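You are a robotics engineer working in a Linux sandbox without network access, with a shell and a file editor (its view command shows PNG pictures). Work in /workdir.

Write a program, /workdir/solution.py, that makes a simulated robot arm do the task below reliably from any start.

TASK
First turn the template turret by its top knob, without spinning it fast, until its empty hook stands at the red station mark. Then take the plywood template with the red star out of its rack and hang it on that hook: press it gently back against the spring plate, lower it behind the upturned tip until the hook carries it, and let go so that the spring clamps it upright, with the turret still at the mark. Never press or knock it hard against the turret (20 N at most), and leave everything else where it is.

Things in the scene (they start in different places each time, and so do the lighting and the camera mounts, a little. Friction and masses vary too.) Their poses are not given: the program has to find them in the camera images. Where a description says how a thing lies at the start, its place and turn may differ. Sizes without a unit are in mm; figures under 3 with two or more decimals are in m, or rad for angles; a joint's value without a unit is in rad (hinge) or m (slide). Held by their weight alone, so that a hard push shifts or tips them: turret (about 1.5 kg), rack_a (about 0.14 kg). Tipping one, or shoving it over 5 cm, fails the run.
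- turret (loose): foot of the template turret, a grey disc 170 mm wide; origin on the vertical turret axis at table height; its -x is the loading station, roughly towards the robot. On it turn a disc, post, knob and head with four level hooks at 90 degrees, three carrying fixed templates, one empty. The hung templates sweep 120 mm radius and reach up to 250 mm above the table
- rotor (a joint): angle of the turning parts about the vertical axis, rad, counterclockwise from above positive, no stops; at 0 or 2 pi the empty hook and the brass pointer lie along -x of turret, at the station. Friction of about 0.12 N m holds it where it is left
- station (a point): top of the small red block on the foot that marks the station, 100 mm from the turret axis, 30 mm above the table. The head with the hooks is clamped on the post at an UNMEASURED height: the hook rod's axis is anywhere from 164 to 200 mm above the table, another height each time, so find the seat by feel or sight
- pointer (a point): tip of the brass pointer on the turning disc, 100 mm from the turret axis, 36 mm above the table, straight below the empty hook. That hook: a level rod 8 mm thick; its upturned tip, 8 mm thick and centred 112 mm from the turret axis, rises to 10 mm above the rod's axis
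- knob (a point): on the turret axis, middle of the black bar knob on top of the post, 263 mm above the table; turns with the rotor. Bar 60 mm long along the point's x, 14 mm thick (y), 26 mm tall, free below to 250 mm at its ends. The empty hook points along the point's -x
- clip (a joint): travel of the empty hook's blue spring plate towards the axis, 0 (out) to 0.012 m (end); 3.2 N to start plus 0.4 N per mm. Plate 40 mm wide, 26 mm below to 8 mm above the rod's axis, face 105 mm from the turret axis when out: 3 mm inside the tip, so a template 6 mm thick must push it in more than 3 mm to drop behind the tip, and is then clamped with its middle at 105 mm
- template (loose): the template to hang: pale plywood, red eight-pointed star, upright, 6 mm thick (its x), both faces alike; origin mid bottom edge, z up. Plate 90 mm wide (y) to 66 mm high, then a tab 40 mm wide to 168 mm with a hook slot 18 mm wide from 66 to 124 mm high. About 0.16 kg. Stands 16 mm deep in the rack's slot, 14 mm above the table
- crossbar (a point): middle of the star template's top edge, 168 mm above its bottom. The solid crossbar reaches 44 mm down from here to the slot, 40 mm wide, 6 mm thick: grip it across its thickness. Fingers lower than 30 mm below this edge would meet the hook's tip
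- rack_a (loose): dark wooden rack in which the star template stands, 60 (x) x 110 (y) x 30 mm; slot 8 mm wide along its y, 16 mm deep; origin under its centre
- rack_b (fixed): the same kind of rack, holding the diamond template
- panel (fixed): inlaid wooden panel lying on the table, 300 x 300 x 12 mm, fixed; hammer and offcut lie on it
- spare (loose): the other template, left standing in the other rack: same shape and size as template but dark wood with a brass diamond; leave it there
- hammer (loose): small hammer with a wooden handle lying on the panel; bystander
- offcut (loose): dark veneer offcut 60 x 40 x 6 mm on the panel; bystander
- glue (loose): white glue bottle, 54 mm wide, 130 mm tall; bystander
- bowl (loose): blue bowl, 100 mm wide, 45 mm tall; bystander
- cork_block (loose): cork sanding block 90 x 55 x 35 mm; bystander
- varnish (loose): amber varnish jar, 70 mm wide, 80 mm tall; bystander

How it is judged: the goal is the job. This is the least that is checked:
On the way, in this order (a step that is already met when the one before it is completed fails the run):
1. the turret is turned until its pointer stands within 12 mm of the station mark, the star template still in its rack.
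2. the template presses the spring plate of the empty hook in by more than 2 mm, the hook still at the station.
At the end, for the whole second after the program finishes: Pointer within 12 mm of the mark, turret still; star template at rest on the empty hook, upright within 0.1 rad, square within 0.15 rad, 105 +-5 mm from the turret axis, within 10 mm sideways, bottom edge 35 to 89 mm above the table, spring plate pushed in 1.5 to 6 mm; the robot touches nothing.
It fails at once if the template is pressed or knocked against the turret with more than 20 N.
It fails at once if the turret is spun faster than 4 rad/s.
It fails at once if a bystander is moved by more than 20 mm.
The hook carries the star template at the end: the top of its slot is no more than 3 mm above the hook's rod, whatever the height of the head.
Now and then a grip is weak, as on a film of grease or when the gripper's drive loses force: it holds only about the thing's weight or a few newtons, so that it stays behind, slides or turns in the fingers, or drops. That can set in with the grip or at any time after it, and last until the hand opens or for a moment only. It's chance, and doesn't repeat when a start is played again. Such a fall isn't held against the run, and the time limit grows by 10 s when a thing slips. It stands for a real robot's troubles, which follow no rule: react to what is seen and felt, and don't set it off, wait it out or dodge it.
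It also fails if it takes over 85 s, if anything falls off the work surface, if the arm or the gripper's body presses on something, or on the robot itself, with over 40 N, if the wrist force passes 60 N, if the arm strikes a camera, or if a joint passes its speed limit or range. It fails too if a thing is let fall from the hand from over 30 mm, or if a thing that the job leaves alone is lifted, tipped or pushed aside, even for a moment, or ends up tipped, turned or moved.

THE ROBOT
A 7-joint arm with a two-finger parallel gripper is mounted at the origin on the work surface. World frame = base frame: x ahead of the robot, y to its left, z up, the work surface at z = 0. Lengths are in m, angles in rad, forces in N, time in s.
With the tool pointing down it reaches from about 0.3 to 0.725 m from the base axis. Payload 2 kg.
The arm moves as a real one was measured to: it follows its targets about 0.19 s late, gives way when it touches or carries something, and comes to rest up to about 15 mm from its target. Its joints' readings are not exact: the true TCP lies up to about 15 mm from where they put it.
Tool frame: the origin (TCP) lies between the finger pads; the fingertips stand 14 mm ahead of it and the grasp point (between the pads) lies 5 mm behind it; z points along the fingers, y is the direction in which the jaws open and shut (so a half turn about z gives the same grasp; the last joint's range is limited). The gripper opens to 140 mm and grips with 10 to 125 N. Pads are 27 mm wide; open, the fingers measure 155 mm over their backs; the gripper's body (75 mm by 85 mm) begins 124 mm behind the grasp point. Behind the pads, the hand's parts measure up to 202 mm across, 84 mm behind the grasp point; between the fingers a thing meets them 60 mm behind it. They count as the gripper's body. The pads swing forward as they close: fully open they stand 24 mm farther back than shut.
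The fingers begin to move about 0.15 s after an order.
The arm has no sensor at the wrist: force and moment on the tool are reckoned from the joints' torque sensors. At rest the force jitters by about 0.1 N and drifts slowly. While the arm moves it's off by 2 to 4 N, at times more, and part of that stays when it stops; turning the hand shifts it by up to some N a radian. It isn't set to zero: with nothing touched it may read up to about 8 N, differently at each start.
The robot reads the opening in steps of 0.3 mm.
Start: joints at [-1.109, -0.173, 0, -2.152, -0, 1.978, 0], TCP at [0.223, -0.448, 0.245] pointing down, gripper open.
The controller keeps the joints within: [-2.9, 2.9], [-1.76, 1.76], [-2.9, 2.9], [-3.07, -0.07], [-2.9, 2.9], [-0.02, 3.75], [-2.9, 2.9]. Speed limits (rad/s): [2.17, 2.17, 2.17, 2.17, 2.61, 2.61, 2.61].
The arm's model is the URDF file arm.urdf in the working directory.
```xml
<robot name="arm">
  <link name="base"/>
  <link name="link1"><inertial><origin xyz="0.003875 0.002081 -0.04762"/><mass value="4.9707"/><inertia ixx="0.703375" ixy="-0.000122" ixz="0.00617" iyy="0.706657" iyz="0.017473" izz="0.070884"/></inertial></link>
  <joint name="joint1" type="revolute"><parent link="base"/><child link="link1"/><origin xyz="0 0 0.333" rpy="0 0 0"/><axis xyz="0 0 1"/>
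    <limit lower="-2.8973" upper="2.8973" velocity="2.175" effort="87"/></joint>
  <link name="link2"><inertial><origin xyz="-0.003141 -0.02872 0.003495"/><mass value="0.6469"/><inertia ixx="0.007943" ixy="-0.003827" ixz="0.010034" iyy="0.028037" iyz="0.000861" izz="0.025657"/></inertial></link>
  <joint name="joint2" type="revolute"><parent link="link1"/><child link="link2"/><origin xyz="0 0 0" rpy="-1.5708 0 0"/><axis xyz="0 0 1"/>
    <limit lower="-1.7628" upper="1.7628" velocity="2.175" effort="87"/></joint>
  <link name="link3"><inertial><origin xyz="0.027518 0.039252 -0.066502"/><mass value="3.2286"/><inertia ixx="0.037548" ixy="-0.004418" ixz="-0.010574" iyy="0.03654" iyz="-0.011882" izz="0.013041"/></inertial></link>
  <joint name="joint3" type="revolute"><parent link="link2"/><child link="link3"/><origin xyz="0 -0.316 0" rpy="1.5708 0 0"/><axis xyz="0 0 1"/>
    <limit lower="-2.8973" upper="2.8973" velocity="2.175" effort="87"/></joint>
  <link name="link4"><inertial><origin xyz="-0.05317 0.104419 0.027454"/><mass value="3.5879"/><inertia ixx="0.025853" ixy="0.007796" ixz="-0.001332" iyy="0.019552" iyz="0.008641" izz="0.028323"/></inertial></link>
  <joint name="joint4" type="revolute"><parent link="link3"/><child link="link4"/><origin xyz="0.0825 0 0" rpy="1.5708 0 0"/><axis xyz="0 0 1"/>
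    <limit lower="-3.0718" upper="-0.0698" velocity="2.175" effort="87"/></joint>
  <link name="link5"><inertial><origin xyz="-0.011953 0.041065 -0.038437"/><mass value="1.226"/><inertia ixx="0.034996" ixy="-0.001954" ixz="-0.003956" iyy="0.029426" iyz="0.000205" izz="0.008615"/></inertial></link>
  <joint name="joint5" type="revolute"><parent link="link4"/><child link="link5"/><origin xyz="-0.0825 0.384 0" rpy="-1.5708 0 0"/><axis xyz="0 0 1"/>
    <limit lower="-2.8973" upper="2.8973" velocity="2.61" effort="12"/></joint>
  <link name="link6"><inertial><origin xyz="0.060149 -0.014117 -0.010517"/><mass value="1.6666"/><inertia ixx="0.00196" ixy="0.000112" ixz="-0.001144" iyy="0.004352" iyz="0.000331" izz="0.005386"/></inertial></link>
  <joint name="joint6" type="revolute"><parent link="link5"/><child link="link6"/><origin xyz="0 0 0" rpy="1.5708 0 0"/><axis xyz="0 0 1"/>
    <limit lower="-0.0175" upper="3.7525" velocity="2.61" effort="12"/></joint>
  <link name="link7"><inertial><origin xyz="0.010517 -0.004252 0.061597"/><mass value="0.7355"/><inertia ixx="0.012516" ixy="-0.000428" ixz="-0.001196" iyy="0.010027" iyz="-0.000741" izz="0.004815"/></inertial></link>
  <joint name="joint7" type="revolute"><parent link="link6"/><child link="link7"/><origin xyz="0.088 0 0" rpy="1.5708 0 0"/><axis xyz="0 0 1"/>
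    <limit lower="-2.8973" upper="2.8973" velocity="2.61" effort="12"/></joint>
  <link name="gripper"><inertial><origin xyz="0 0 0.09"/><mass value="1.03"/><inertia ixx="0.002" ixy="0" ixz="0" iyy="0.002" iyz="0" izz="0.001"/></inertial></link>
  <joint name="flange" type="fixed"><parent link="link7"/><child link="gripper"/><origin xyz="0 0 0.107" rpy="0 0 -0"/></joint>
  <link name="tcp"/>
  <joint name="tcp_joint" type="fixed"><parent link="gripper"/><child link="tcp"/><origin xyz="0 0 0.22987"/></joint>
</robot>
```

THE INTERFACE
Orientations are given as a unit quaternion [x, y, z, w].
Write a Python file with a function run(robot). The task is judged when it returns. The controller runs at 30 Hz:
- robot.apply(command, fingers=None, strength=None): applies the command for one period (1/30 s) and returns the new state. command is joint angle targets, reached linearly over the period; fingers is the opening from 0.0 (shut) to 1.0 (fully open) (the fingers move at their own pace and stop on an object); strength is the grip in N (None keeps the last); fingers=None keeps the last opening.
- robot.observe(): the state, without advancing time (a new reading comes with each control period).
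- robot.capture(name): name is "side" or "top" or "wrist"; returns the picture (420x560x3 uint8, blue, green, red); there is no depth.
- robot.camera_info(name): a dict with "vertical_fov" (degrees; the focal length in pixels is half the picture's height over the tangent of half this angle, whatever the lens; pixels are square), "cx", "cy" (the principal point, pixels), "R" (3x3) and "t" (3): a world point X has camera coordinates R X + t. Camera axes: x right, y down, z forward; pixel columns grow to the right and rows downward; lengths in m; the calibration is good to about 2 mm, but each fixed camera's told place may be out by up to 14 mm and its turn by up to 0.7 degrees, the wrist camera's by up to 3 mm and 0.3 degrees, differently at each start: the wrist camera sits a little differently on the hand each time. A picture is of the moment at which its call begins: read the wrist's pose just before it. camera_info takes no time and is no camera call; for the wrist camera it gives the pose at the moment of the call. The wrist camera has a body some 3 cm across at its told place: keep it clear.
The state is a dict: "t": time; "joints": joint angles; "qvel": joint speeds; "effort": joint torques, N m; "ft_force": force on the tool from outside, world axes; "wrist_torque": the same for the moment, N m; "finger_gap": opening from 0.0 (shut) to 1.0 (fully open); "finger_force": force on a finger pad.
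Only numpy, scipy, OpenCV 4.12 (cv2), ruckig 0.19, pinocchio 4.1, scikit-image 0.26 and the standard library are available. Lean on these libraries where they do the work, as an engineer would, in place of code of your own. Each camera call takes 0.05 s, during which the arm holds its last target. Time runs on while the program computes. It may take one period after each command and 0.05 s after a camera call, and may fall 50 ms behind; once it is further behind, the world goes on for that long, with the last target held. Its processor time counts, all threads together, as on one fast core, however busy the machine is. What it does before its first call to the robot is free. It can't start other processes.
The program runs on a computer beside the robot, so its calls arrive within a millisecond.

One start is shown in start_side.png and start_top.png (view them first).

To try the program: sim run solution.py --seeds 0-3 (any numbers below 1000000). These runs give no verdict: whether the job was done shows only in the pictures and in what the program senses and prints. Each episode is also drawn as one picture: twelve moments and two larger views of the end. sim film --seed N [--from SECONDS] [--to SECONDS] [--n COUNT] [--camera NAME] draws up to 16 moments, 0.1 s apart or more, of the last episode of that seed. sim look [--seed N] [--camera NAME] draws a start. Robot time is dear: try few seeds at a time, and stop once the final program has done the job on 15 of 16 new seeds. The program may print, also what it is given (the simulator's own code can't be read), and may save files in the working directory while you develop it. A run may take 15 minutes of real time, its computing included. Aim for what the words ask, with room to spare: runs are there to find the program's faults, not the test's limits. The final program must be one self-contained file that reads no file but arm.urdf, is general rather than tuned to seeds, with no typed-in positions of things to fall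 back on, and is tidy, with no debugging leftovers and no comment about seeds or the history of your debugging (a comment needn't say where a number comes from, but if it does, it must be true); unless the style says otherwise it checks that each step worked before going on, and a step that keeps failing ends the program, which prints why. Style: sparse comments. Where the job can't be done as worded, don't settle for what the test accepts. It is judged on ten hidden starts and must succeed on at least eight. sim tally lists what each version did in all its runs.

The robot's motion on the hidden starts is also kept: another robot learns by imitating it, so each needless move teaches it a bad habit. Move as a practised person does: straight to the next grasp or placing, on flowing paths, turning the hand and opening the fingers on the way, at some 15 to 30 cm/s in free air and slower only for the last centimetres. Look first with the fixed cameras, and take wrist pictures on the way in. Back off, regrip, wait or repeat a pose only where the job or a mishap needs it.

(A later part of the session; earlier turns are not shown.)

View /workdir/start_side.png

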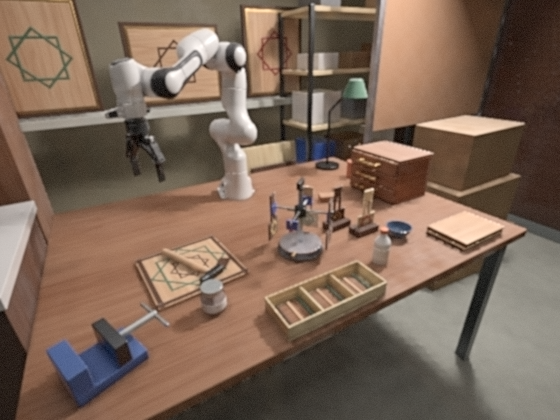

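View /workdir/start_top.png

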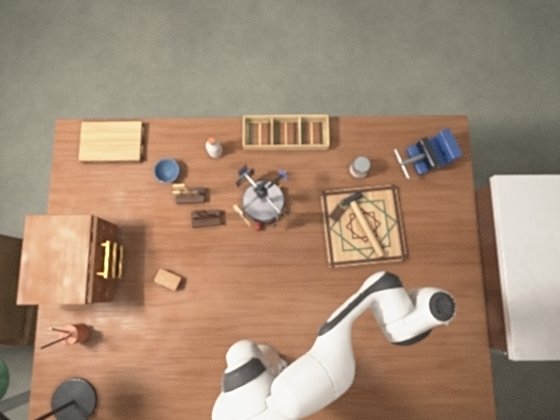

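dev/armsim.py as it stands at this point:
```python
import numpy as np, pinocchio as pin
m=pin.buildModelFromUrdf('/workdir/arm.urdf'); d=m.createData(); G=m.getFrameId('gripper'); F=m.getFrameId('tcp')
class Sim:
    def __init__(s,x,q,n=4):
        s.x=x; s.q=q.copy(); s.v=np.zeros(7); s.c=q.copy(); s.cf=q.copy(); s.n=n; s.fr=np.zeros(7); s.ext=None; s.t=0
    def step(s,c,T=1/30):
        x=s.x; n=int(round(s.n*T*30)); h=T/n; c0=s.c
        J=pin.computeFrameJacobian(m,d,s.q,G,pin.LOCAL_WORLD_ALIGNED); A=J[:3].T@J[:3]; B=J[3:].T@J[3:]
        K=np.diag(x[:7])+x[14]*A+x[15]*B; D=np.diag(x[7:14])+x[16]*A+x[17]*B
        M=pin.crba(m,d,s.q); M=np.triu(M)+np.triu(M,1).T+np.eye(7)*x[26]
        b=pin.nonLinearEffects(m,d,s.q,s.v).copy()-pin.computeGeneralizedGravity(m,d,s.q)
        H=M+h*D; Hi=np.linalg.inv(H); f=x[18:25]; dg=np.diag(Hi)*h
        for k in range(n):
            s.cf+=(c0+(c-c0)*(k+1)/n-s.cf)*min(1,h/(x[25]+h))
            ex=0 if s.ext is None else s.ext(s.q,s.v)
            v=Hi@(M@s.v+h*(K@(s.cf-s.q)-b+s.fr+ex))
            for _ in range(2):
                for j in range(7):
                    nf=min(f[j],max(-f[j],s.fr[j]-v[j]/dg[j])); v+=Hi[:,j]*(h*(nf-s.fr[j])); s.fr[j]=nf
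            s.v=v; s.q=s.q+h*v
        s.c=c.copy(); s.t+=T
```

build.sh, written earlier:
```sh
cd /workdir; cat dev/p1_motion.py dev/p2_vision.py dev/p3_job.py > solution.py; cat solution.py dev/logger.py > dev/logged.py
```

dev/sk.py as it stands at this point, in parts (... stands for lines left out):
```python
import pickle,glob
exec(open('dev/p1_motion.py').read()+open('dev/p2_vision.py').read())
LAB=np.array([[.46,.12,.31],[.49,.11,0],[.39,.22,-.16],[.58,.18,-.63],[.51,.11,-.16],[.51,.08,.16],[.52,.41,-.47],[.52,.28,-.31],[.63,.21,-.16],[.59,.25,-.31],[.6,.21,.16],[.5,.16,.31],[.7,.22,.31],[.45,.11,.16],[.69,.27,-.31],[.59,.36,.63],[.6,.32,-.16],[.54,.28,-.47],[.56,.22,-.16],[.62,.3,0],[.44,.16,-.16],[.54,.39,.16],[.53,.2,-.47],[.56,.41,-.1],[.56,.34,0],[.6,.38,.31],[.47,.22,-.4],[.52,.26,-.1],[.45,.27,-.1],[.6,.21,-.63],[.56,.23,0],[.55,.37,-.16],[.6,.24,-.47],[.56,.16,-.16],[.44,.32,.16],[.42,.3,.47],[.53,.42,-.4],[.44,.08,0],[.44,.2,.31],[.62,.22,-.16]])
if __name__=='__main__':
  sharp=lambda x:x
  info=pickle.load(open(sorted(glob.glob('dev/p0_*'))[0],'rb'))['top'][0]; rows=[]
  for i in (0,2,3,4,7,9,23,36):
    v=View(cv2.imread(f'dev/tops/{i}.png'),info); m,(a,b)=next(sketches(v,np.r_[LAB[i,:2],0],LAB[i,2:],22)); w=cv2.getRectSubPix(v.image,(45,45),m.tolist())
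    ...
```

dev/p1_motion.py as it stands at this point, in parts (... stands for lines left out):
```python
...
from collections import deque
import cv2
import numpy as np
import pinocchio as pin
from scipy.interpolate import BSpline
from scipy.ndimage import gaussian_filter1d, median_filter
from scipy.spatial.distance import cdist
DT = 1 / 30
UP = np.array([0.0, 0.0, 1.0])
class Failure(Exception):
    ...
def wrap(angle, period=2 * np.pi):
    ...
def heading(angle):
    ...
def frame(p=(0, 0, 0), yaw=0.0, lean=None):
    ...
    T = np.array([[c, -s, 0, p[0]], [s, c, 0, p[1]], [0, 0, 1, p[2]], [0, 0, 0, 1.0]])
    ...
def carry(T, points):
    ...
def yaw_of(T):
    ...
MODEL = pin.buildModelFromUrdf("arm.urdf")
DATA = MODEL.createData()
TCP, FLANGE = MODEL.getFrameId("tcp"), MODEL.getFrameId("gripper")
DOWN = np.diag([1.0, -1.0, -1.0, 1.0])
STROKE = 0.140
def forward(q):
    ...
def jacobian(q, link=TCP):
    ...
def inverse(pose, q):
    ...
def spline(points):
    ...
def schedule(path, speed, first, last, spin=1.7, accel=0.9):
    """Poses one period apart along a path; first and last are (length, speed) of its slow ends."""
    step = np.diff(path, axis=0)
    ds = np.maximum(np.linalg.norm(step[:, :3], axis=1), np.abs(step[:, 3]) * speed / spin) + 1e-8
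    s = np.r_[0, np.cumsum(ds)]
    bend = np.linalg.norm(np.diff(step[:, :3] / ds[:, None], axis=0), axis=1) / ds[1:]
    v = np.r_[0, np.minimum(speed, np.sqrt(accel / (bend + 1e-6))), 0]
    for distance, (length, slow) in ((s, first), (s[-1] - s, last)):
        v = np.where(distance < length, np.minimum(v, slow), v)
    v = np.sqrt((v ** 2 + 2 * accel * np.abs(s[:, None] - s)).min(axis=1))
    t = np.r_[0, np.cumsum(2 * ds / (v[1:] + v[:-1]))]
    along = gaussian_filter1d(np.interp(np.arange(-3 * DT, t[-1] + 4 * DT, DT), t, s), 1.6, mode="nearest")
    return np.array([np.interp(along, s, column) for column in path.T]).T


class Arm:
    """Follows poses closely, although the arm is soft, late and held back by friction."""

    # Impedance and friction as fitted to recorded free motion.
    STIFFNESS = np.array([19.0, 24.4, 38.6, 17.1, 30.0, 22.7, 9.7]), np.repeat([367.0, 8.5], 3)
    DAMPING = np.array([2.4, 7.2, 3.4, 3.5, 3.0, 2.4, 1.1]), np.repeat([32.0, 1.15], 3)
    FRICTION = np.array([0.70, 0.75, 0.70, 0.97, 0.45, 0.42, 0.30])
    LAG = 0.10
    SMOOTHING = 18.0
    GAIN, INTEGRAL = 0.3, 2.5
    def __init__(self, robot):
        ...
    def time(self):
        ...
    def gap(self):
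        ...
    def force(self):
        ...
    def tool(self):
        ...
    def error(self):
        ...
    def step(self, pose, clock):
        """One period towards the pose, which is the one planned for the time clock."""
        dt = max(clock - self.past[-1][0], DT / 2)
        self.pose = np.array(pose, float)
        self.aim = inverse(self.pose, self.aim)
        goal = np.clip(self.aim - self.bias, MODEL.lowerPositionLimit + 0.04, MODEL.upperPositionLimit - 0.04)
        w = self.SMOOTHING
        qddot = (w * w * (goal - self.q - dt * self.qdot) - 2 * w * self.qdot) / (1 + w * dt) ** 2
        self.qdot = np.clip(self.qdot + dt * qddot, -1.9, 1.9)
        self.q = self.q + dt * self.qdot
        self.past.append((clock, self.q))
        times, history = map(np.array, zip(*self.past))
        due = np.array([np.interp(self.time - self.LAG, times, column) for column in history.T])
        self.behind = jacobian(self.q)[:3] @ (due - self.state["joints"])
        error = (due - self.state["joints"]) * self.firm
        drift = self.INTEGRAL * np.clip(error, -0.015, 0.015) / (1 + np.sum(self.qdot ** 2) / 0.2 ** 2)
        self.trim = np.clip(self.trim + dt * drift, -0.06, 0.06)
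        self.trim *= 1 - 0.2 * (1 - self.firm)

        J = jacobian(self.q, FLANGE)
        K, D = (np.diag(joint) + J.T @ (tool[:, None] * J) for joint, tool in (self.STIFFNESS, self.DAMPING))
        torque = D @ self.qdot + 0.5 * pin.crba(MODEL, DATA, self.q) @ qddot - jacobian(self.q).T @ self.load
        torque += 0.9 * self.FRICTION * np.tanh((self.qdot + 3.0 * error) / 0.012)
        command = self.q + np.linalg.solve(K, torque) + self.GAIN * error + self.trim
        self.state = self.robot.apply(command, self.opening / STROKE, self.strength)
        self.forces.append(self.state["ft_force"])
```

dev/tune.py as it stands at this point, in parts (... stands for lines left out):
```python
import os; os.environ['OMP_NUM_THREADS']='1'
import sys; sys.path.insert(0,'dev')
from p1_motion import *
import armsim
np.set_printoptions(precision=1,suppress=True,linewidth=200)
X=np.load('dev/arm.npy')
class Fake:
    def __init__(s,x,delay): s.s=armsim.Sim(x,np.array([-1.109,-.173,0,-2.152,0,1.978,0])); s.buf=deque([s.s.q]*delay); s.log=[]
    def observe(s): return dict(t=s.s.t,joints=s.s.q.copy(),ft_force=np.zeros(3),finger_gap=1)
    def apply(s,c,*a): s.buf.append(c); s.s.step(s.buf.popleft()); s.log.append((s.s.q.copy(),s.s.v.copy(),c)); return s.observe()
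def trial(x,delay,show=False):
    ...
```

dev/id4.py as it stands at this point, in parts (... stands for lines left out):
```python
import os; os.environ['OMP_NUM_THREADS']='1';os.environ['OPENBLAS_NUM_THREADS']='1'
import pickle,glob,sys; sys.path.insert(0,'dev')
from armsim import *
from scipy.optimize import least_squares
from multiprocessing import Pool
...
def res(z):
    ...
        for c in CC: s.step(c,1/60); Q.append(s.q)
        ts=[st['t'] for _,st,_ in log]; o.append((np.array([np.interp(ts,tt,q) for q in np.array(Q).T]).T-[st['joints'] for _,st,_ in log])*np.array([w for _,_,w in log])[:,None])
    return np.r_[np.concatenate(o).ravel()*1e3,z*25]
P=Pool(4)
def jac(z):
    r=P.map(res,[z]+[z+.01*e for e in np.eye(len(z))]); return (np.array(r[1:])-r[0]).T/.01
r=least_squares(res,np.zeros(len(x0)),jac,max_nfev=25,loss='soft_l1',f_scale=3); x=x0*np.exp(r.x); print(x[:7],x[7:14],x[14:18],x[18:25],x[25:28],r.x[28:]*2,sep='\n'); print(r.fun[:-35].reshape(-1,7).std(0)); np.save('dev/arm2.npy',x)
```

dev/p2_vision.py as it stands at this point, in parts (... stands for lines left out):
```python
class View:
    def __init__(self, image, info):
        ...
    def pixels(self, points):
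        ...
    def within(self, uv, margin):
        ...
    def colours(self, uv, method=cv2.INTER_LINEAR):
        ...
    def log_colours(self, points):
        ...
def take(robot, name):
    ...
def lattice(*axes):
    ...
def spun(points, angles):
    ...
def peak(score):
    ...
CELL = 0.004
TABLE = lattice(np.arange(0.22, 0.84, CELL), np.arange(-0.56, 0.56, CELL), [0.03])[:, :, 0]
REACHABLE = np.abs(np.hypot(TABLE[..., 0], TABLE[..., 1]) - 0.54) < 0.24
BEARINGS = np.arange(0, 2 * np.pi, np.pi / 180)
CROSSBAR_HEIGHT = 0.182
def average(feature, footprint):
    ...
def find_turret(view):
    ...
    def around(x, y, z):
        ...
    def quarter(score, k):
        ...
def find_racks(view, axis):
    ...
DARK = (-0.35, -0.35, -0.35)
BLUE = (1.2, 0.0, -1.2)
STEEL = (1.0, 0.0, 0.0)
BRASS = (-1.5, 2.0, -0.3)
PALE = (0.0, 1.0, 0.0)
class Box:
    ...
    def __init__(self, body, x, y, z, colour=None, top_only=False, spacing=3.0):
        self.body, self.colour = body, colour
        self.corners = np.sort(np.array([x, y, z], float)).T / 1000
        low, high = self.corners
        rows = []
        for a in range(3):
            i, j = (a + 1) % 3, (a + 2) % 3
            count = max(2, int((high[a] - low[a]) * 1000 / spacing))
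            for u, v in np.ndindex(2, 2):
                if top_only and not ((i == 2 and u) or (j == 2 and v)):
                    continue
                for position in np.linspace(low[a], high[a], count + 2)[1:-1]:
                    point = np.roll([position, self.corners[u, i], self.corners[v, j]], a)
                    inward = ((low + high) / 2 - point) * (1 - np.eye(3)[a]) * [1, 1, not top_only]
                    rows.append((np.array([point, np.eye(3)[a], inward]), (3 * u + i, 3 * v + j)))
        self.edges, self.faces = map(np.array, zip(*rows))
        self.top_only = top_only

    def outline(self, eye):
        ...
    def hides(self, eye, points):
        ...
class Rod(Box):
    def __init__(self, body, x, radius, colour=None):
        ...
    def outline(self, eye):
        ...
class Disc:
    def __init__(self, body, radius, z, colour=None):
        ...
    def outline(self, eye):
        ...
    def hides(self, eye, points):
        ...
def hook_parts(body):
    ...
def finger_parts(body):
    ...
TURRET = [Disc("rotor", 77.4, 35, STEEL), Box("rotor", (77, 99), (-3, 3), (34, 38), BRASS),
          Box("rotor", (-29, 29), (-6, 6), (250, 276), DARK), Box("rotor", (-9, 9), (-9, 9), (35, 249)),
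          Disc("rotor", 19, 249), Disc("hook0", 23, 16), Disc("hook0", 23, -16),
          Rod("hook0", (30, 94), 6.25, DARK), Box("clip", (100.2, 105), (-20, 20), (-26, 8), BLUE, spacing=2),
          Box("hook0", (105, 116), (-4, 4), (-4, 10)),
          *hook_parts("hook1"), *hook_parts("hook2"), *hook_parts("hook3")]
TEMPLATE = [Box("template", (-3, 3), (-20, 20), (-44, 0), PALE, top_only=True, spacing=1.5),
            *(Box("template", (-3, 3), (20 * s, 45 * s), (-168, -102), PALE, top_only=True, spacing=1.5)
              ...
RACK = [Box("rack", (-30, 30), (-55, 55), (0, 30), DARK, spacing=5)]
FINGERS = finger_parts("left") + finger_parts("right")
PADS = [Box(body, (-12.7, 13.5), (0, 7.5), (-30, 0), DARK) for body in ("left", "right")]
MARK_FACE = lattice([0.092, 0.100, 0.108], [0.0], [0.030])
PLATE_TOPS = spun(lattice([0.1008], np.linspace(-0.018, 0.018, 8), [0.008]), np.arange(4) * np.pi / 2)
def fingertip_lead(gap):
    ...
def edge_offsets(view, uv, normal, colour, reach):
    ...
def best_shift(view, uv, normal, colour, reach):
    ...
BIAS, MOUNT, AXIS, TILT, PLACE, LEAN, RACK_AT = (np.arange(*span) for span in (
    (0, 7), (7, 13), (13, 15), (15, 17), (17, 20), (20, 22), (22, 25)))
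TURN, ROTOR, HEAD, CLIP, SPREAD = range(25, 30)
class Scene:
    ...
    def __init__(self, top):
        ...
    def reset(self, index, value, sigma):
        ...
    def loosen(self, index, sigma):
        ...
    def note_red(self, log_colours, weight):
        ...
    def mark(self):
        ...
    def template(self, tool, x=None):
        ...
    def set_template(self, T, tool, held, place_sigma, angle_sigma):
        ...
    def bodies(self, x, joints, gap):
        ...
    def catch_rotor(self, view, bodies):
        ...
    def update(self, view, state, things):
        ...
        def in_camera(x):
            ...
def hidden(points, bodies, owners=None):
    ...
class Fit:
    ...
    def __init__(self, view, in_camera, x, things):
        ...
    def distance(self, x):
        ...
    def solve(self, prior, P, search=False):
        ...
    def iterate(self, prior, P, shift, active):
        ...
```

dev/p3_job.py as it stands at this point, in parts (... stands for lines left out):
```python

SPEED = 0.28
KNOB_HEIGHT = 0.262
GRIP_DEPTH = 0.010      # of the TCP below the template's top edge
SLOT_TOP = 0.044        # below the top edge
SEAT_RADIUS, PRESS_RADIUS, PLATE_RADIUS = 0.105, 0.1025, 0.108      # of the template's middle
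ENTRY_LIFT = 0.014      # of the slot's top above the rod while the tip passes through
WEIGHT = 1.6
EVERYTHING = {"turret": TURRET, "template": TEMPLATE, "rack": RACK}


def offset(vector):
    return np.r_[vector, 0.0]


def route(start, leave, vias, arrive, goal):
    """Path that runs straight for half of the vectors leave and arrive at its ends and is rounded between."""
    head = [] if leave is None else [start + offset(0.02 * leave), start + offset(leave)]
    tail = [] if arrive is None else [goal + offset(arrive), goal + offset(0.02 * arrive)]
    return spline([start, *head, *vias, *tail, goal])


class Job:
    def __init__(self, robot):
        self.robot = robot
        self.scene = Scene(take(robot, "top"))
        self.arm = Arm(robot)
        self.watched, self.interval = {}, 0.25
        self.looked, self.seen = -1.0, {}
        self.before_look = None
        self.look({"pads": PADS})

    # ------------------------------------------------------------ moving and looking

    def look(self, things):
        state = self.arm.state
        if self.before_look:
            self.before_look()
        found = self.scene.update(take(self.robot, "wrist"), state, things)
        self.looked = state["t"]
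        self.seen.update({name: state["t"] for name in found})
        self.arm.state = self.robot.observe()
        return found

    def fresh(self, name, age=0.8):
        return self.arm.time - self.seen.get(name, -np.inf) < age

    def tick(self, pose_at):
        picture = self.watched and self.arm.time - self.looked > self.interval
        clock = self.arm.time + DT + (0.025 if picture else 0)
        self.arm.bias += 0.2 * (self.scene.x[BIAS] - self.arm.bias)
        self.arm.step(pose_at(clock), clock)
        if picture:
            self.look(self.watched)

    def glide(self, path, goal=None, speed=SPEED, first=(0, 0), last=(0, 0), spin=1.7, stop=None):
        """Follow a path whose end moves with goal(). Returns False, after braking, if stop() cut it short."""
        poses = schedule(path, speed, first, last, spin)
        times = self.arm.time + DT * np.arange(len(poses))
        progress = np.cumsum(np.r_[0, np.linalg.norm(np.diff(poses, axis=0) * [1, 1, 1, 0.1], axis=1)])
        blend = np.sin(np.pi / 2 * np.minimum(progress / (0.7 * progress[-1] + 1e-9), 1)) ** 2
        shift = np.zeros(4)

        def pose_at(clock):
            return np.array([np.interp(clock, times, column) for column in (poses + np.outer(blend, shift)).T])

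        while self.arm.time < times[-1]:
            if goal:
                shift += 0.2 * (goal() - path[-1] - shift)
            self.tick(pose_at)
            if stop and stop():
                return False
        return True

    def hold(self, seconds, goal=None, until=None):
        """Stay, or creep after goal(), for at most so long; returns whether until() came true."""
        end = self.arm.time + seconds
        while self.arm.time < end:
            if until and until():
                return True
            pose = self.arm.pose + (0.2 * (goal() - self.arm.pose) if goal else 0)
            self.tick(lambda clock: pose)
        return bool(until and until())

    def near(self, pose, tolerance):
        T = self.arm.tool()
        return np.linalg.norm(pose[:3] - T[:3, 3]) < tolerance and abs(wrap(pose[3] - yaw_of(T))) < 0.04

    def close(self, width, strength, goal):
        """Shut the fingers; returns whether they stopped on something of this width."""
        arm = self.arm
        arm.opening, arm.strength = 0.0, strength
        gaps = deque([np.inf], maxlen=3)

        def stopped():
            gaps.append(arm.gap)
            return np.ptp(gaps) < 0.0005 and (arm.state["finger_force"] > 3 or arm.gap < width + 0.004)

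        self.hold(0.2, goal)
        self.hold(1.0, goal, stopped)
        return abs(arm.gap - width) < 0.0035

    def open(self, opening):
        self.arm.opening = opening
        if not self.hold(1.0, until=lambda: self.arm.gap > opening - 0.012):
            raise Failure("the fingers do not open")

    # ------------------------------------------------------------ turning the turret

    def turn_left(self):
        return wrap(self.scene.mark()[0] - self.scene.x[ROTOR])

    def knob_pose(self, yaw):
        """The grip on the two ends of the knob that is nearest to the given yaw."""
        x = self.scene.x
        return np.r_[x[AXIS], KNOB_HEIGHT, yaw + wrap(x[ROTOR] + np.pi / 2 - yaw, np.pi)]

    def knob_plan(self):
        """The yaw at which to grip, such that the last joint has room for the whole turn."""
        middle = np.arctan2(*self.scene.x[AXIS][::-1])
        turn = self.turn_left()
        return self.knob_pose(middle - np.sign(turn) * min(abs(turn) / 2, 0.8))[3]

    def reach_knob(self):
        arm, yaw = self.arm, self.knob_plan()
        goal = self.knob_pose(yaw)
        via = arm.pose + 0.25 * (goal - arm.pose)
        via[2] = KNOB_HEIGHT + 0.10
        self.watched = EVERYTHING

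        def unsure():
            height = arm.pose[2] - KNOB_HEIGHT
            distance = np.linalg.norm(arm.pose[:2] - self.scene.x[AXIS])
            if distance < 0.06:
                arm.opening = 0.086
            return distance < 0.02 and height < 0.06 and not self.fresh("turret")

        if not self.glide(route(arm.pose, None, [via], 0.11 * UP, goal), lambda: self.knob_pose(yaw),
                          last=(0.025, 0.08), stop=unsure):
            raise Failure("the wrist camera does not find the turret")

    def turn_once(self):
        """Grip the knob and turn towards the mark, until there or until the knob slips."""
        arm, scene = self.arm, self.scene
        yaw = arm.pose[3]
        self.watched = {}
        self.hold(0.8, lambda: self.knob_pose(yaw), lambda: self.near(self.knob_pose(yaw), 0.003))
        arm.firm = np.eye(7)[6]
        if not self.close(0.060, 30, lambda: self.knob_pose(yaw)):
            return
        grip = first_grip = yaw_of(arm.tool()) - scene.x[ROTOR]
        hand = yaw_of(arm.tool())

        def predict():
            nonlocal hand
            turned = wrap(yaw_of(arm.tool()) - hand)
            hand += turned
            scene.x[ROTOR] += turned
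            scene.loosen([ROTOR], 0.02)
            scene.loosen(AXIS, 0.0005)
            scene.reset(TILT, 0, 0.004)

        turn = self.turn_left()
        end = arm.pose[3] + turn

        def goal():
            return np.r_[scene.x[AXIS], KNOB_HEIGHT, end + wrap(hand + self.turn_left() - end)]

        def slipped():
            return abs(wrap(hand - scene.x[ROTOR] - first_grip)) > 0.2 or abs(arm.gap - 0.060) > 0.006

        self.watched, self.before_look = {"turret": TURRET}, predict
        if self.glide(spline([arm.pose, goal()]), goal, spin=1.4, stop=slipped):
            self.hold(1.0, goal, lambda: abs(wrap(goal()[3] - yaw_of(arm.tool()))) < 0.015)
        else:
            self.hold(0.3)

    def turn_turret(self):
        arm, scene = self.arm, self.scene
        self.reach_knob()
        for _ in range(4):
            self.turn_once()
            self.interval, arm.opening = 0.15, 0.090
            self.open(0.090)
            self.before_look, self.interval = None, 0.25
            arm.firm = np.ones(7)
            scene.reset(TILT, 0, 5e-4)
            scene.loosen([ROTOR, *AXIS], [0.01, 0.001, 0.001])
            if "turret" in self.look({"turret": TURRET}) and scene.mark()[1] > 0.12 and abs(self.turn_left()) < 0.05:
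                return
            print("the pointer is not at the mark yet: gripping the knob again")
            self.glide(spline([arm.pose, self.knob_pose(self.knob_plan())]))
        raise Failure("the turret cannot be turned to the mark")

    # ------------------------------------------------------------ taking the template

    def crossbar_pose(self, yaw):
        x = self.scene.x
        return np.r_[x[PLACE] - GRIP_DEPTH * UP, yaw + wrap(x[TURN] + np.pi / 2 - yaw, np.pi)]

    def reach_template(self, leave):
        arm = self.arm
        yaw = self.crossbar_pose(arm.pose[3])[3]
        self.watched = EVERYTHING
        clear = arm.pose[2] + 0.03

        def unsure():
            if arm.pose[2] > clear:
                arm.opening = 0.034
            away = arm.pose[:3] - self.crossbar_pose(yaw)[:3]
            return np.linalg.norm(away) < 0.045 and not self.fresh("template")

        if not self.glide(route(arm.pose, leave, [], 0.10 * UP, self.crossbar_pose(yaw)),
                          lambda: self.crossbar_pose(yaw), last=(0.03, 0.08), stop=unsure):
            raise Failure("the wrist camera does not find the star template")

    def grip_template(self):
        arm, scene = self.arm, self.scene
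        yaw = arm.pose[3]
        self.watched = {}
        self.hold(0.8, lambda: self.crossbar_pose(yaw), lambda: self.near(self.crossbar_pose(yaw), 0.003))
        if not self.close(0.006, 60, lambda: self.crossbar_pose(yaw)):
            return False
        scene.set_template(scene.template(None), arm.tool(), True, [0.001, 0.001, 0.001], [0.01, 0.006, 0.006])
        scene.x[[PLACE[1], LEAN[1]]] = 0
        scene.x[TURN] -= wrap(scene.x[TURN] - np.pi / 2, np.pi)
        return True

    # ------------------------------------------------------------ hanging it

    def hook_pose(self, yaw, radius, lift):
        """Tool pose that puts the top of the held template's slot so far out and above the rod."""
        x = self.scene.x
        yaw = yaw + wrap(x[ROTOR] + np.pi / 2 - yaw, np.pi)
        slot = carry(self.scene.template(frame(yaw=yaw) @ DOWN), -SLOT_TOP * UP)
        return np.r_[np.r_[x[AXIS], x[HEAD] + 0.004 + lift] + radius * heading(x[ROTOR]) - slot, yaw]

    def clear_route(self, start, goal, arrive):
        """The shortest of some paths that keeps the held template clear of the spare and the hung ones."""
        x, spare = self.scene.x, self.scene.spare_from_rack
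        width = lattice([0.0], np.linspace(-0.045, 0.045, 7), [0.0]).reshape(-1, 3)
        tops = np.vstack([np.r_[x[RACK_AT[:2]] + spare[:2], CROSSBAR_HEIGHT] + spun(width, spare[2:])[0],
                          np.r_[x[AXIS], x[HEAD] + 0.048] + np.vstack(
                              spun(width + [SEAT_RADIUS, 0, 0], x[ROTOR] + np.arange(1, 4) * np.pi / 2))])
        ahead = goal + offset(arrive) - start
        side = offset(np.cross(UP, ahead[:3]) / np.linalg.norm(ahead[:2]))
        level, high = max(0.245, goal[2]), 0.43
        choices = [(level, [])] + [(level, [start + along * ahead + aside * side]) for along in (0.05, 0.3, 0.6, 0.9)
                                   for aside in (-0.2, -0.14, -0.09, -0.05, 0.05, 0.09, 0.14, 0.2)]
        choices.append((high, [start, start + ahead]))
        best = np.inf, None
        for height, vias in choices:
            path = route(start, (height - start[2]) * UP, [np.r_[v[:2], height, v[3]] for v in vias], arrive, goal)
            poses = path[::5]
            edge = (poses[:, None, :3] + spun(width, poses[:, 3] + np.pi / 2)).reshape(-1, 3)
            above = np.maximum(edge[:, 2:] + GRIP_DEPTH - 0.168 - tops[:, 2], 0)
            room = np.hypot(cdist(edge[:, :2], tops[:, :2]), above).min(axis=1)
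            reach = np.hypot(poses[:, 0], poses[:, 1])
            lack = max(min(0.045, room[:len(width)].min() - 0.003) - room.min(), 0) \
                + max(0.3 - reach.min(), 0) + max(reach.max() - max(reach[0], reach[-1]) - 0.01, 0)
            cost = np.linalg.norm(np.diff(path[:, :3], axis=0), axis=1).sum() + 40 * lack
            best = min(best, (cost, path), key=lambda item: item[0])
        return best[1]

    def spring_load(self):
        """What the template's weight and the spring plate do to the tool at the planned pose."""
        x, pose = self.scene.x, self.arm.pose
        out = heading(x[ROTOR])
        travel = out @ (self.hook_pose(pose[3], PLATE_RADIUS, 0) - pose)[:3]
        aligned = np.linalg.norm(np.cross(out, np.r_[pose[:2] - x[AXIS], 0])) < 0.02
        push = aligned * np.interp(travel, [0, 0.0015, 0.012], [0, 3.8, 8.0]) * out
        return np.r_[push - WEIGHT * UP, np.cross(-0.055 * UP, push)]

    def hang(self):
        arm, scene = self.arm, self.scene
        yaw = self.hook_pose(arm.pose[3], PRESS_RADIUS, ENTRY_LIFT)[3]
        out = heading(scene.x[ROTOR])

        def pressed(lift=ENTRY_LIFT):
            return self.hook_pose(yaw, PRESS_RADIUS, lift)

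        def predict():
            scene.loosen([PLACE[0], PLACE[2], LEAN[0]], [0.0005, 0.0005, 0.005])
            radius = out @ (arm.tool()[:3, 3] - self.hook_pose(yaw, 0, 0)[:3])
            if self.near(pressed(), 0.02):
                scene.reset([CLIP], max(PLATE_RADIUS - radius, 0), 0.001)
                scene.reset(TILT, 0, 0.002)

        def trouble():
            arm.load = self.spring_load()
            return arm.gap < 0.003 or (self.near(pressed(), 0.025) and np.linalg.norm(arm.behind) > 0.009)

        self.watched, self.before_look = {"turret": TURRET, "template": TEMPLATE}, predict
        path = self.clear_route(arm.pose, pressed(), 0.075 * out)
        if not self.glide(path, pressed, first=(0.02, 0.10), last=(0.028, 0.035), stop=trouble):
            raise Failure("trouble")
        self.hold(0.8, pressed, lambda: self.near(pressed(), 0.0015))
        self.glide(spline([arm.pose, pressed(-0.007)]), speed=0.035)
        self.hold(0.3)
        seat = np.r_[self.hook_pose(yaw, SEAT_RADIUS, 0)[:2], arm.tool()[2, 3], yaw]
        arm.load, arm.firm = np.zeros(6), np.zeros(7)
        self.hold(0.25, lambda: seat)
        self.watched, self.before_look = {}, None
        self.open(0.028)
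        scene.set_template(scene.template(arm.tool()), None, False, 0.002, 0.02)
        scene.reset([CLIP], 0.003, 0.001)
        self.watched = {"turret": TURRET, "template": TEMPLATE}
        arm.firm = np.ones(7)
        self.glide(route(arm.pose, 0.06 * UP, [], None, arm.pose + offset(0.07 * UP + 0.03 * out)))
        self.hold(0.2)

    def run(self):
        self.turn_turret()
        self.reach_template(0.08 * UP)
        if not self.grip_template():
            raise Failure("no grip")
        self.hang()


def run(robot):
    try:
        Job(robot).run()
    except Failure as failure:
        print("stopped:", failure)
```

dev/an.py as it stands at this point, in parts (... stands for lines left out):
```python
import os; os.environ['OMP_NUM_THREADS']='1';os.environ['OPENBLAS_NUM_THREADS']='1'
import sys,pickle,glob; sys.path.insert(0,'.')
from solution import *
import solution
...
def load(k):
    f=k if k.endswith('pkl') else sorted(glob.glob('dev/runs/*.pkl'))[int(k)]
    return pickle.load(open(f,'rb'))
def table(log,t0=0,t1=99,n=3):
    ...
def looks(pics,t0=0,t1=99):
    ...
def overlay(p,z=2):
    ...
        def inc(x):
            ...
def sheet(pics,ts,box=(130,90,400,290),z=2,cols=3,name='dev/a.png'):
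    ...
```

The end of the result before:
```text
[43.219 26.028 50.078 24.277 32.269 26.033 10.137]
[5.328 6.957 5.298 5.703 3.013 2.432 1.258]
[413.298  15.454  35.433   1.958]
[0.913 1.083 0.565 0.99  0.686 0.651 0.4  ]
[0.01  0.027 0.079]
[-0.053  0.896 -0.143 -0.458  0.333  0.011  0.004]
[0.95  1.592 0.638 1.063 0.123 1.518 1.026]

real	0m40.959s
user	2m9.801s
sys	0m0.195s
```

```bash
cd /workdir; python - <<'E'
s=open('dev/p1_motion.py').read()
a=s.index("    STIFFNESS ="); b=s.index("    SMOOTHING")
s=s[:a]+'''    STIFFNESS = np.array([42.0, 27.0, 50.0, 24.5, 33.0, 25.5, 10.0]), np.repeat([410.0, 15.0], 3)
    DAMPING = np.array([5.2, 6.9, 5.3, 5.6, 3.0, 2.4, 1.25]), np.repeat([35.5, 2.0], 3)
    FRICTION = np.array([0.90, 1.05, 0.60, 1.00, 0.60, 0.62, 0.38])
    SAG = np.array([0, 0, -1.3, 0, 0, 0])
    LAG = 0.09
    INERTIA = 0.8
'''+s[b:]
s=s.replace("0.5 * pin.crba(MODEL, DATA, self.q) @ qddot - jacobian(self.q).T @ self.load","self.INERTIA * pin.crba(MODEL, DATA, self.q) @ qddot\n        torque -= jacobian(self.q).T @ (self.load + self.SAG)")
open('dev/p1_motion.py','w').write(s)
E
cat > dev/tune.py <<'E'
import os; os.environ['OMP_NUM_THREADS']='1'
import sys; sys.path.insert(0,'dev')
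from p1_motion import *
import armsim
from multiprocessing import Pool
np.set_printoptions(precision=1,suppress=True,linewidth=200)
X=np.load('dev/arm2.npy'); B=np.array([-.05,.9,-.14,-.46,.2,0,0])
class Fake:
    def __init__(s,x,b): s.s=armsim.Sim(x,np.array([-1.109,-.173,0,-2.152,0,1.978,0])); s.s.ext=lambda q,v:b; s.buf=deque([s.s.q]*5); s.c=s.s.q
    def observe(s): return dict(t=s.s.t,joints=s.s.q.copy(),ft_force=np.zeros(3),finger_gap=1)
    def sub(s,c): s.buf.append(c); s.s.step(s.buf.popleft(),1/60)
    def apply(s,c,*a): s.sub((c+s.c)/2); s.sub(c); s.c=c; return s.observe()
def trial(x,b):
    r=Fake(x,b); a=Arm(r); out=[]; looked=0
    for pts,last in [([(.3,-.36,.37,-.9),(.62,-.07,.37,.5),(.62,-.07,.264,.5),(.62,-.07,.262,.5)],(.03,.08)),([(.62,-.07,.33,.5),(.46,.2,.28,1.5),(.46,.2,.174,1.5),(.46,.2,.172,1.5)],(.03,.08)),([(.46,.2,.245,1.5),(.425,-.067,.24,1.4),(.498,-.067,.24,1.4),(.5,-.067,.24,1.4)],(.028,.035))]:
        S=spline([a.pose]+pts); P=schedule(S,.28,(0,1),last); E=[]; ts=a.time+DT*np.arange(len(P)); u=S[-1,:3]-S[-20,:3]; u/=np.linalg.norm(u)
        while a.time<ts[-1]+.6:
            pic=a.time-looked>.25; ck=a.time+DT+.025*pic
            a.step([np.interp(ck,ts,c) for c in P.T],ck)
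            if pic: looked=a.time; [r.sub(r.c) for _ in range(3)]; a.state=r.observe()
            e=P[-1,:3]-a.tool()[:3,3]; E.append([a.time-ts[-1],e@u*1e3,np.linalg.norm(e-u*(e@u))*1e3])
        E=np.array(E); out.append([E[E[:,1]<17,2].max(),np.abs(E[E[:,0]>.1,1]).max(),E[E[:,0]>.1,2].max()])
    return np.array(out)
rng=np.random.default_rng(0); V=[(X,B)]+[(X*np.exp(rng.normal(0,.12,28)),B+rng.normal(0,.15,7)) for _ in range(4)]
def ev(p):
    Arm.GAIN,Arm.INTEGRAL,Arm.LAG,Arm.INERTIA=p; R=np.array([trial(*v) for v in V]); return p,R[0].max(0),R.max(1).mean(0),R.max((0,1))
for r in Pool(4).map(ev,[(g,i,l,m) for g,i in [(0,0),(.3,1),(.3,2.5),(.6,2.5)] for l in (.09,.105) for m in (.5,1)]): print(*r)
E
python dev/tune.py
```

```text
Traceback (most recent call last):
  File "/workdir/dev/tune.py", line 24, in <module>
    rng=np.random.default_rng(0); V=[(X,B)]+[(X*np.exp(rng.normal(0,.12,28)),B+rng.normal(0,.15,7)) for _ in range(4)]
                                              ~^~~~~~~~~~~~~~~~~~~~~~~~~~~~~
ValueError: operands could not be broadcast together with shapes (35,) (28,)
```

```bash
cd /workdir; sed -i "s/X=np.load('dev\/arm2.npy')/X=np.load('dev\/arm2.npy')[:28]/" dev/tune.py; python dev/tune.py
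```

```text
(0, 0, 0.09, 0.5) [548.    1.2   1.7] [548.    2.1   2. ] [548.    3.8   3.3]
(0, 0, 0.09, 1) [548.    1.1   1.8] [548.    2.7   1.9] [548.    5.    2.7]
(0, 0, 0.105, 0.5) [548.    1.1   1.7] [548.    2.1   1.9] [548.    3.6   3.2]
(0, 0, 0.105, 1) [548.    1.2   1.7] [548.    2.8   1.9] [548.    5.1   2.6]
(0.3, 1, 0.09, 0.5) [548.    0.8   0.8] [548.    1.4   1.4] [548.    2.1   2. ]
(0.3, 1, 0.09, 1) [548.    1.3   1.4] [548.    2.    1.2] [548.    3.5   1.4]
(0.3, 1, 0.105, 0.5) [548.    1.1   0.6] [548.    1.7   1.4] [548.    2.6   2.1]
(0.3, 1, 0.105, 1) [548.    1.8   1.2] [548.    2.5   1.2] [548.    4.1   1.6]
(0.3, 2.5, 0.09, 0.5) [548.    1.1   0.7] [548.    1.2   1.4] [548.    1.7   1.9]
(0.3, 2.5, 0.09, 1) [548.    1.3   1.2] [548.    1.9   1.2] [548.    3.    1.5]
(0.3, 2.5, 0.105, 0.5) [548.    1.5   0.7] [548.    1.6   1.4] [548.    2.3   2.2]
(0.3, 2.5, 0.105, 1) [548.   2.   1.] [548.    2.5   1.2] [548.    3.7   1.4]
(0.6, 2.5, 0.09, 0.5) [548.    1.4   1.1] [548.    1.4   1.3] [548.    1.7   1.7]
(0.6, 2.5, 0.09, 1) [548.    1.5   1.6] [548.    1.7   1.2] [548.    2.6   1.6]
(0.6, 2.5, 0.105, 0.5) [548.    1.6   1.3] [548.    1.6   1.4] [548.    2.1   1.7]
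(0.6, 2.5, 0.105, 1) [548.    2.2   0.8] [548.    2.4   1.2] [548.    3.3   1.7]
```

```bash
cd /workdir; python - <<'E'
s=open('dev/p1_motion.py').read()
s=s.replace("    INERTIA = 0.8\n","").replace("self.INERTIA * pin","0.7 * pin")
open('dev/p1_motion.py','w').write(s)

s=open('dev/p2_vision.py').read()
s=s.replace("count = max(2, int((high[a] - low[a]) * 1000 / spacing))","count = max(8 if top_only else 2, int((high[a] - low[a]) * 1000 / spacing))")
open('dev/p2_vision.py','w').write(s)

s=open('dev/p3_job.py').read()
a=s.index("    # ------------------------------------------------------------ taking"); b=s.index("    # ------------------------------------------------------------ hanging")
s=s[:a]+'''    # ------------------------------------------------------------ taking the template

    def at_hook(self):
        """Whether the template is, by the estimate, so near that the hook is in its slot or touches it."""
        x = self.scene.x
        slot = carry(self.scene.template(self.arm.tool()), -SLOT_TOP * UP)
        return np.linalg.norm(slot[:2] - x[AXIS]) < 0.122 and slot[2] > x[HEAD] - 0.01

    def crossbar_pose(self, yaw):
        """The grip straight above the place where the template is supported, even if it leans."""
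        T = self.scene.template(None)
        support = carry(T, -(SLOT_TOP if self.at_hook() else HEIGHT) * UP)
        return np.r_[support[:2], T[2, 3] - GRIP_DEPTH, yaw + wrap(yaw_of(T) + np.pi / 2 - yaw, np.pi)]

    def reach_template(self, leave):
        arm = self.arm
        yaw = self.crossbar_pose(arm.pose[3])[3]
        goal = self.crossbar_pose(yaw)
        opening = 0.034 + 2 * np.linalg.norm(goal[:2] - self.scene.x[PLACE[:2]])
        clear = arm.pose[2] + (0 if leave is None else 0.03)
        self.watched = EVERYTHING

        def unsure():
            if arm.pose[2] >= clear:
                arm.opening = opening
            return np.linalg.norm((arm.pose - self.crossbar_pose(yaw))[:3]) < 0.045 and not self.fresh("template")

        if leave is None and np.linalg.norm((arm.pose - goal)[:2]) < 0.006:
            self.open(opening)
            path = spline([arm.pose, goal])
        else:
            path = route(arm.pose, leave, [], (0.06 if leave is None else 0.10) * UP, goal)
        if not self.glide(path, lambda: self.crossbar_pose(yaw), last=(0.03, 0.08), stop=unsure):
            raise Failure("the wrist camera does not find the star template")

    def grip_template(self):
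        arm, scene = self.arm, self.scene
        yaw = arm.pose[3]
        self.watched = {}
        self.hold(0.8, lambda: self.crossbar_pose(yaw), lambda: self.near(self.crossbar_pose(yaw), 0.003))
        if not self.close(0.0048, GRIP_FORCE, lambda: self.crossbar_pose(yaw)):
            return False
        scene.set_template(scene.template(None), arm.tool(), True, 0.001, [0.01, 0.006, 0.006])
        scene.x[[PLACE[1], LEAN[1]]] = 0
        scene.x[TURN] -= wrap(scene.x[TURN] - np.pi / 2, np.pi)
        return True

    def grip_fault(self):
        x = self.scene.x
        if self.arm.gap < 0.0015:
            return LOST
        if self.arm.state["finger_force"] < GRIP_FORCE / 4:
            return "the grip has gone weak"
        if x[PLACE[2]] < GRIP_DEPTH - 0.008 or abs(x[LEAN[0]]) > 0.06:
            return "the template has slid in the fingers"
        return None

    def let_go(self, opening=0.028):
        """Take the arm's force off the template and open the fingers."""
        arm, scene = self.arm, self.scene
        pose = np.r_[arm.tool()[:3, 3], arm.pose[3]]
        if self.at_hook():
            pose[:2] = self.hook_pose(pose[3], SEAT_RADIUS, 0)[:2]
        arm.load, arm.firm = np.zeros(6), np.zeros(7)
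        self.watched, self.before_look = {}, None
        self.hold(0.2, lambda: pose)
        self.open(opening)
        scene.x[LEAN[1]] = 0
        scene.set_template(scene.template(arm.tool()), None, False, 0.003, [0.02, 0.01, 0.02])
        scene.reset([CLIP], 0.003 * self.at_hook(), 0.002)
        scene.reset(TILT, 0, 5e-4)
        scene.loosen([ROTOR, *AXIS], [0.01, 0.001, 0.001])
        arm.firm = np.ones(7)

    def set_down(self, path):
        """Stand the template in its slot if it is still above it, else on a free spot along the path."""
        arm, x = self.arm, self.scene.x
        if np.linalg.norm((arm.pose - path[0])[:2]) < 0.0015:
            spot, floor = path[0], path[0, 2] + GRIP_DEPTH - HEIGHT
        else:
            taken = np.array([x[RACK_AT[:2]], x[RACK_AT[:2]] + self.scene.spare_from_rack[:2], x[AXIS]])
            lack = np.maximum([0.115, 0.125, 0.15] - cdist(path[:, :2], taken), 0).sum(axis=1)
            spot, floor = path[np.argmin(np.linalg.norm((path - arm.pose)[:, :2], axis=1) + 20 * lack)], 0.0

        def standing():
            return np.r_[spot[:2], floor + HEIGHT - x[PLACE[2]] - 0.002, spot[3]]

        self.glide(spline([arm.pose, np.r_[spot[:2], arm.pose[2], spot[3]], standing()]), standing, speed=0.2,
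                   last=(0.012, 0.06), stop=lambda: arm.gap < 0.0015 or arm.behind[2] < -0.007)
        self.hold(0.2)

    def find_again(self, places):
        """Look for the template at the places where it may have stayed."""
        arm, scene = self.arm, self.scene
        arm.load, arm.firm = np.zeros(6), np.ones(7)
        self.watched, self.before_look = {}, None
        self.open(0.06)
        self.hold(0.3)
        for place in places:
            scene.set_template(place, None, False, [0.008, 0.008, 0.003], [0.02, 0.04, 0.03])
            scene.loosen(RACK_AT, [0.003, 0.003, 0.03])
            before = scene.x.copy(), scene.P.copy()
            if self.look(EVERYTHING).get("template", 0) > 0.45:
                return
            scene.x, scene.P = before
        raise Failure("the template has fallen and stands neither where it was taken nor on the hook")

'''+s[b:]
a=s.index("    def hang(self)"); b=s.index("def run(robot)")
s=s[:a]+'''    def track_held(self):
        arm, scene = self.arm, self.scene
        scene.loosen([*PLACE[::2], LEAN[0]], [0.0003, 0.002, 0.01])
        if self.at_hook():
            out = heading(scene.x[ROTOR])
            travel = out @ (self.hook_pose(arm.pose[3], PLATE_RADIUS, 0)[:3] - arm.tool()[:3, 3])
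            scene.reset([CLIP], max(travel, 0), 0.0015)
            scene.reset(TILT, 0, 0.002)
            scene.loosen([LEAN[1], ROTOR], [0.01, 0.003])

    def press(self):
        """Carry the template to the hook and press the spring plate in; returns what went wrong, if anything."""
        arm, scene = self.arm, self.scene
        yaw = self.hook_pose(arm.pose[3], PRESS_RADIUS, ENTRY_LIFT)[3]
        out, free_force = heading(scene.x[ROTOR]), arm.force
        fault = None

        def pressed():
            return self.hook_pose(yaw, PRESS_RADIUS, ENTRY_LIFT)

        def trouble():
            nonlocal fault, free_force
            arm.load = self.spring_load()
            if not self.at_hook():
                free_force = arm.force
            elif np.linalg.norm(arm.behind) > 0.007 or np.linalg.norm(arm.force - free_force) > 11:
                fault = "the template meets the hook wrongly"
            fault = self.grip_fault() or fault
            return fault

        def behind_tip():
            return trouble() or out @ (arm.tool()[:3, 3] - pressed()[:3]) < 0.0015

        self.watched, self.before_look = {"turret": TURRET, "template": TEMPLATE}, self.track_held
        self.interval = 0.18
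        if self.at_hook():
            self.path = spline([arm.pose, pressed() + offset(0.003 * out), pressed()])
        else:
            self.path = self.clear_route(arm.pose, pressed(), 0.075 * out)
        if self.glide(self.path, pressed, first=(0.02, 0.10), last=(0.026, 0.04), stop=trouble):
            if not self.hold(1.0, pressed, behind_tip):
                fault = "the spring plate does not give way"
        return fault

    def lower(self):
        """Lower the template until the rod is felt to carry it."""
        arm = self.arm
        yaw, force = arm.pose[3], arm.force

        def lift():
            return arm.tool()[2, 3] - self.hook_pose(yaw, PRESS_RADIUS, 0)[2]

        def carried():
            limit = 0.0025 if lift() < 0.002 else 0.006
            return -arm.behind[2] > limit or arm.force[2] - force[2] > 9 or arm.gap < 0.0015

        if self.glide(spline([arm.pose, self.hook_pose(yaw, PRESS_RADIUS, -0.009)]), speed=0.04, stop=carried):
            self.hold(0.3, until=carried)

    def hanging_fault(self):
        x = self.scene.x
        if not self.fresh("template") or not self.fresh("turret"):
            return "the template is not seen on the hook"
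        radius, _, lift = carry(np.linalg.inv(frame([*x[AXIS], x[HEAD] + 0.004], x[ROTOR]))
                                @ self.scene.template(None), -SLOT_TOP * UP)
        if abs(radius - SEAT_RADIUS) > 0.0035 or lift > 0.002:
            return "the template is not seated behind the tip"
        return "the template hangs askew" if np.abs(x[LEAN]).max() > 0.08 else None

    def hang_template(self):
        arm, scene = self.arm, self.scene
        self.reach_template(0.08 * UP)
        for _ in range(5):
            taken = scene.template(None)
            fault = self.press() if self.grip_template() else LOST
            if fault is None:
                self.lower()
                self.let_go()
                self.watched = {"turret": TURRET, "template": TEMPLATE}
                self.glide(spline([arm.pose, arm.pose + offset(0.06 * UP)]))
                fault = self.hanging_fault()
                if fault is None:
                    return
            elif fault != LOST:
                if not (self.at_hook() and len(self.path) and np.ptp(self.path[:, :2], axis=0).max() < 0.03):
                    self.set_down(self.path)
                fault = LOST if arm.gap < 0.0015 else fault
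                if fault != LOST:
                    self.let_go()
                    self.look(EVERYTHING)
            print(f"{fault}: taking the template again")
            if fault == LOST or not self.fresh("template"):
                x = scene.x
                on_hook = frame(np.r_[x[AXIS], x[HEAD] + 0.048] + SEAT_RADIUS * heading(x[ROTOR]), x[ROTOR])
                self.find_again([taken, on_hook])
            self.reach_template(None)
        raise Failure("the template cannot be hung")

    def run(self):
        self.turn_turret()
        self.hang_template()
        if abs(self.turn_left()) > 0.1:
            raise Failure("the template hangs, but the turret has turned away from the mark")
        print("done: the star template hangs on the hook at the mark")


'''+s[b:]
s=s.replace("WEIGHT = 1.6\n","HEIGHT, WEIGHT = 0.168, 1.6\nGRIP_FORCE = 60\nLOST = \"the template is not between the fingers\"\n")
s=s.replace("GRIP_DEPTH - 0.168","GRIP_DEPTH - HEIGHT").replace("[0, 0.0015, 0.012], [0, 3.8, 8.0]","[0, 0.003, 0.012], [0, 3.6, 7.0]")
s=s.replace("        self.before_look = None\n        self.look(","        self.before_look = self.path = None\n        self.look(")
s=s.replace("return abs(arm.gap - width) < 0.0035","return abs(arm.gap - width) < 0.003")
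open('dev/p3_job.py','w').write(s)
E
cat > dev/sm.py <<'E'
import sys; sys.path.insert(0,'dev')
from an import *
def summary(f):
    log,pics,sp=load(f); W=[p for p in pics if 'x' in p]; o=[f[-9:-4],'T%.1f'%log[-1]['s']['t']]
    t=[p for p in W if 'turret' in p['found']]; o.append('lock %.1f'%t[0]['s']['t'])
    o.append('turn %.2f q7 %.1f..%.1f'%(wrap(W[-1]['mark'][0]-t[0]['x'][ROTOR]),min(l['s']['joints'][6] for l in log),max(l['s']['joints'][6] for l in log)))
    o.append('tilt %.0f'%(1e3*max(np.linalg.norm(p['x'][TILT]) for p in W)))
    def hk(l):
        x=l['x']; return frame(yaw=x[ROTOR])[:3,:3].T@(forward(l['s']['joints']+l['bias'])[:3,3]-np.r_[x[AXIS],x[HEAD]])*1e3
    H=[l for l in log if l['held']]
    if H:
        h=np.array([hk(l) for l in H]); m=(h[:,0]<120)&(abs(h[:,1])<20)
        if m.any(): o.append('lat %.1f rmin %.1f zseat %.1f depth %.1f piv %.0f'%(np.abs(h[m,1]).max(),h[m,0].min(),h[m,2].min(),H[-1]['x'][PLACE[2]]*1e3,H[-1]['x'][LEAN[0]]*1e3))
    x=W[-1]['x']; s=Scene.__new__(Scene); s.x=x; s.held=False
    o.append('h %.0f end %s lean %s clip %.1f mark %.3f sup %s'%(x[HEAD]*1e3,carry(np.linalg.inv(frame([*x[AXIS],x[HEAD]+.004],x[ROTOR]))@s.template(None),-SLOT_TOP*UP)*1e3,(x[LEAN]*1e3).round(),x[CLIP]*1e3,wrap(W[-1]['mark'][0]-x[ROTOR]),np.array(list(W[-1]['found'].values()))*10))
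    print(*o); return pics
if __name__=='__main__':
    ims=[]
    for f in sorted(glob.glob('dev/runs/*.pkl'))[-int(sys.argv[1]):]:
        pics=summary(f); ims.append(cv2.putText(np.hstack([cv2.resize(pics[-1]['im'][110:270,200:340],None,fx=1.5,fy=1.5,interpolation=cv2.INTER_CUBIC),cv2.resize(pics[-3]['im'][140:300,220:380],None,fx=1.5,fy=1.5,interpolation=cv2.INTER_CUBIC)]),f[-9:-4],(3,14),0,.5,(0,255,255)))
    while len(ims)%4: ims.append(ims[0]*0)
    cv2.imwrite('dev/b.png',np.vstack([np.hstack(ims[i:i+4]) for i in range(0,len(ims),4)]))
E
sh dev/build.sh; sim run dev/logged.py --seeds 1-4; python dev/sm.py 4
```

View /workdir/dev/b.png

```text
seed 1: ran (15.08 s, 0.3 s of it while the program computed)
  peaks (forces smoothed over 0.04 s; joint_speed as a share of its limit): {'wrist_N': 11.24, 'joint_speed': 0.61}
  printed:
    done: the star template hangs on the hook at the mark
    dev/runs/1799223189732.pkl t=13.6
seed 2: ran (16.54 s, 0.28 s of it while the program computed)
  peaks (forces smoothed over 0.04 s; joint_speed as a share of its limit): {'wrist_N': 8.61, 'joint_speed': 0.61}
  printed:
    done: the star template hangs on the hook at the mark
    dev/runs/1799223202543.pkl t=15.1
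seed 3: ran (9.02 s, 0.19 s of it while the program computed)
  peaks (forces smoothed over 0.04 s; joint_speed as a share of its limit): {'wrist_N': 3.62, 'joint_speed': 0.61}
  printed:
    stopped: the wrist camera does not find the star template
    dev/runs/1799223176809.pkl t=7.6
seed 4: ran (15.22 s, 0.25 s of it while the program computed)
  peaks (forces smoothed over 0.04 s; joint_speed as a share of its limit): {'wrist_N': 10.64, 'joint_speed': 0.61}
  printed:
    done: the star template hangs on the hook at the mark
    dev/runs/1799223190984.pkl t=13.8
seed 1 drawn, picture: /workdir/pics/film_9_1.png
seed 2 drawn, picture: /workdir/pics/film_9_2.png
seed 3 drawn, picture: /workdir/pics/film_9_3.png
seed 4 drawn, picture: /workdir/pics/film_9_4.png
4 run
76809 T7.6 lock 1.8 turn -1.40 q7 -0.1..2.5 tilt 2 h 181 end [ -18.4 -355.9  -46.6] lean [-0.0  2.0] clip -0.1 mark -0.017 sup []
89732 T13.6 lock 1.9 turn -2.30 q7 -1.1..1.8 tilt 2 lat 2.2 rmin 102.5 zseat 37.2 depth 10.6 piv -4 h 180 end [105.1   0.2  -0.1] lean [-2.0 23.0] clip 2.8 mark -0.010 sup [5.8 5.7]
90984 T13.8 lock 1.9 turn 2.73 q7 -1.5..1.3 tilt 3 lat 0.9 rmin 102.6 zseat 36.6 depth 9.5 piv -3 h 179 end [106.0   0.3  -0.7] lean [ 0.0 11.0] clip 2.5 mark 0.001 sup [6.6 7.3]
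02543 T15.1 lock 1.9 turn 2.80 q7 -1.5..1.3 tilt 3 lat 2.5 rmin 102.1 zseat 37.1 depth 8.0 piv -10 h 191 end [105.8  -0.2  -1.2] lean [-6.0 12.0] clip 2.7 mark 0.024 sup [6.3 7.8]
```

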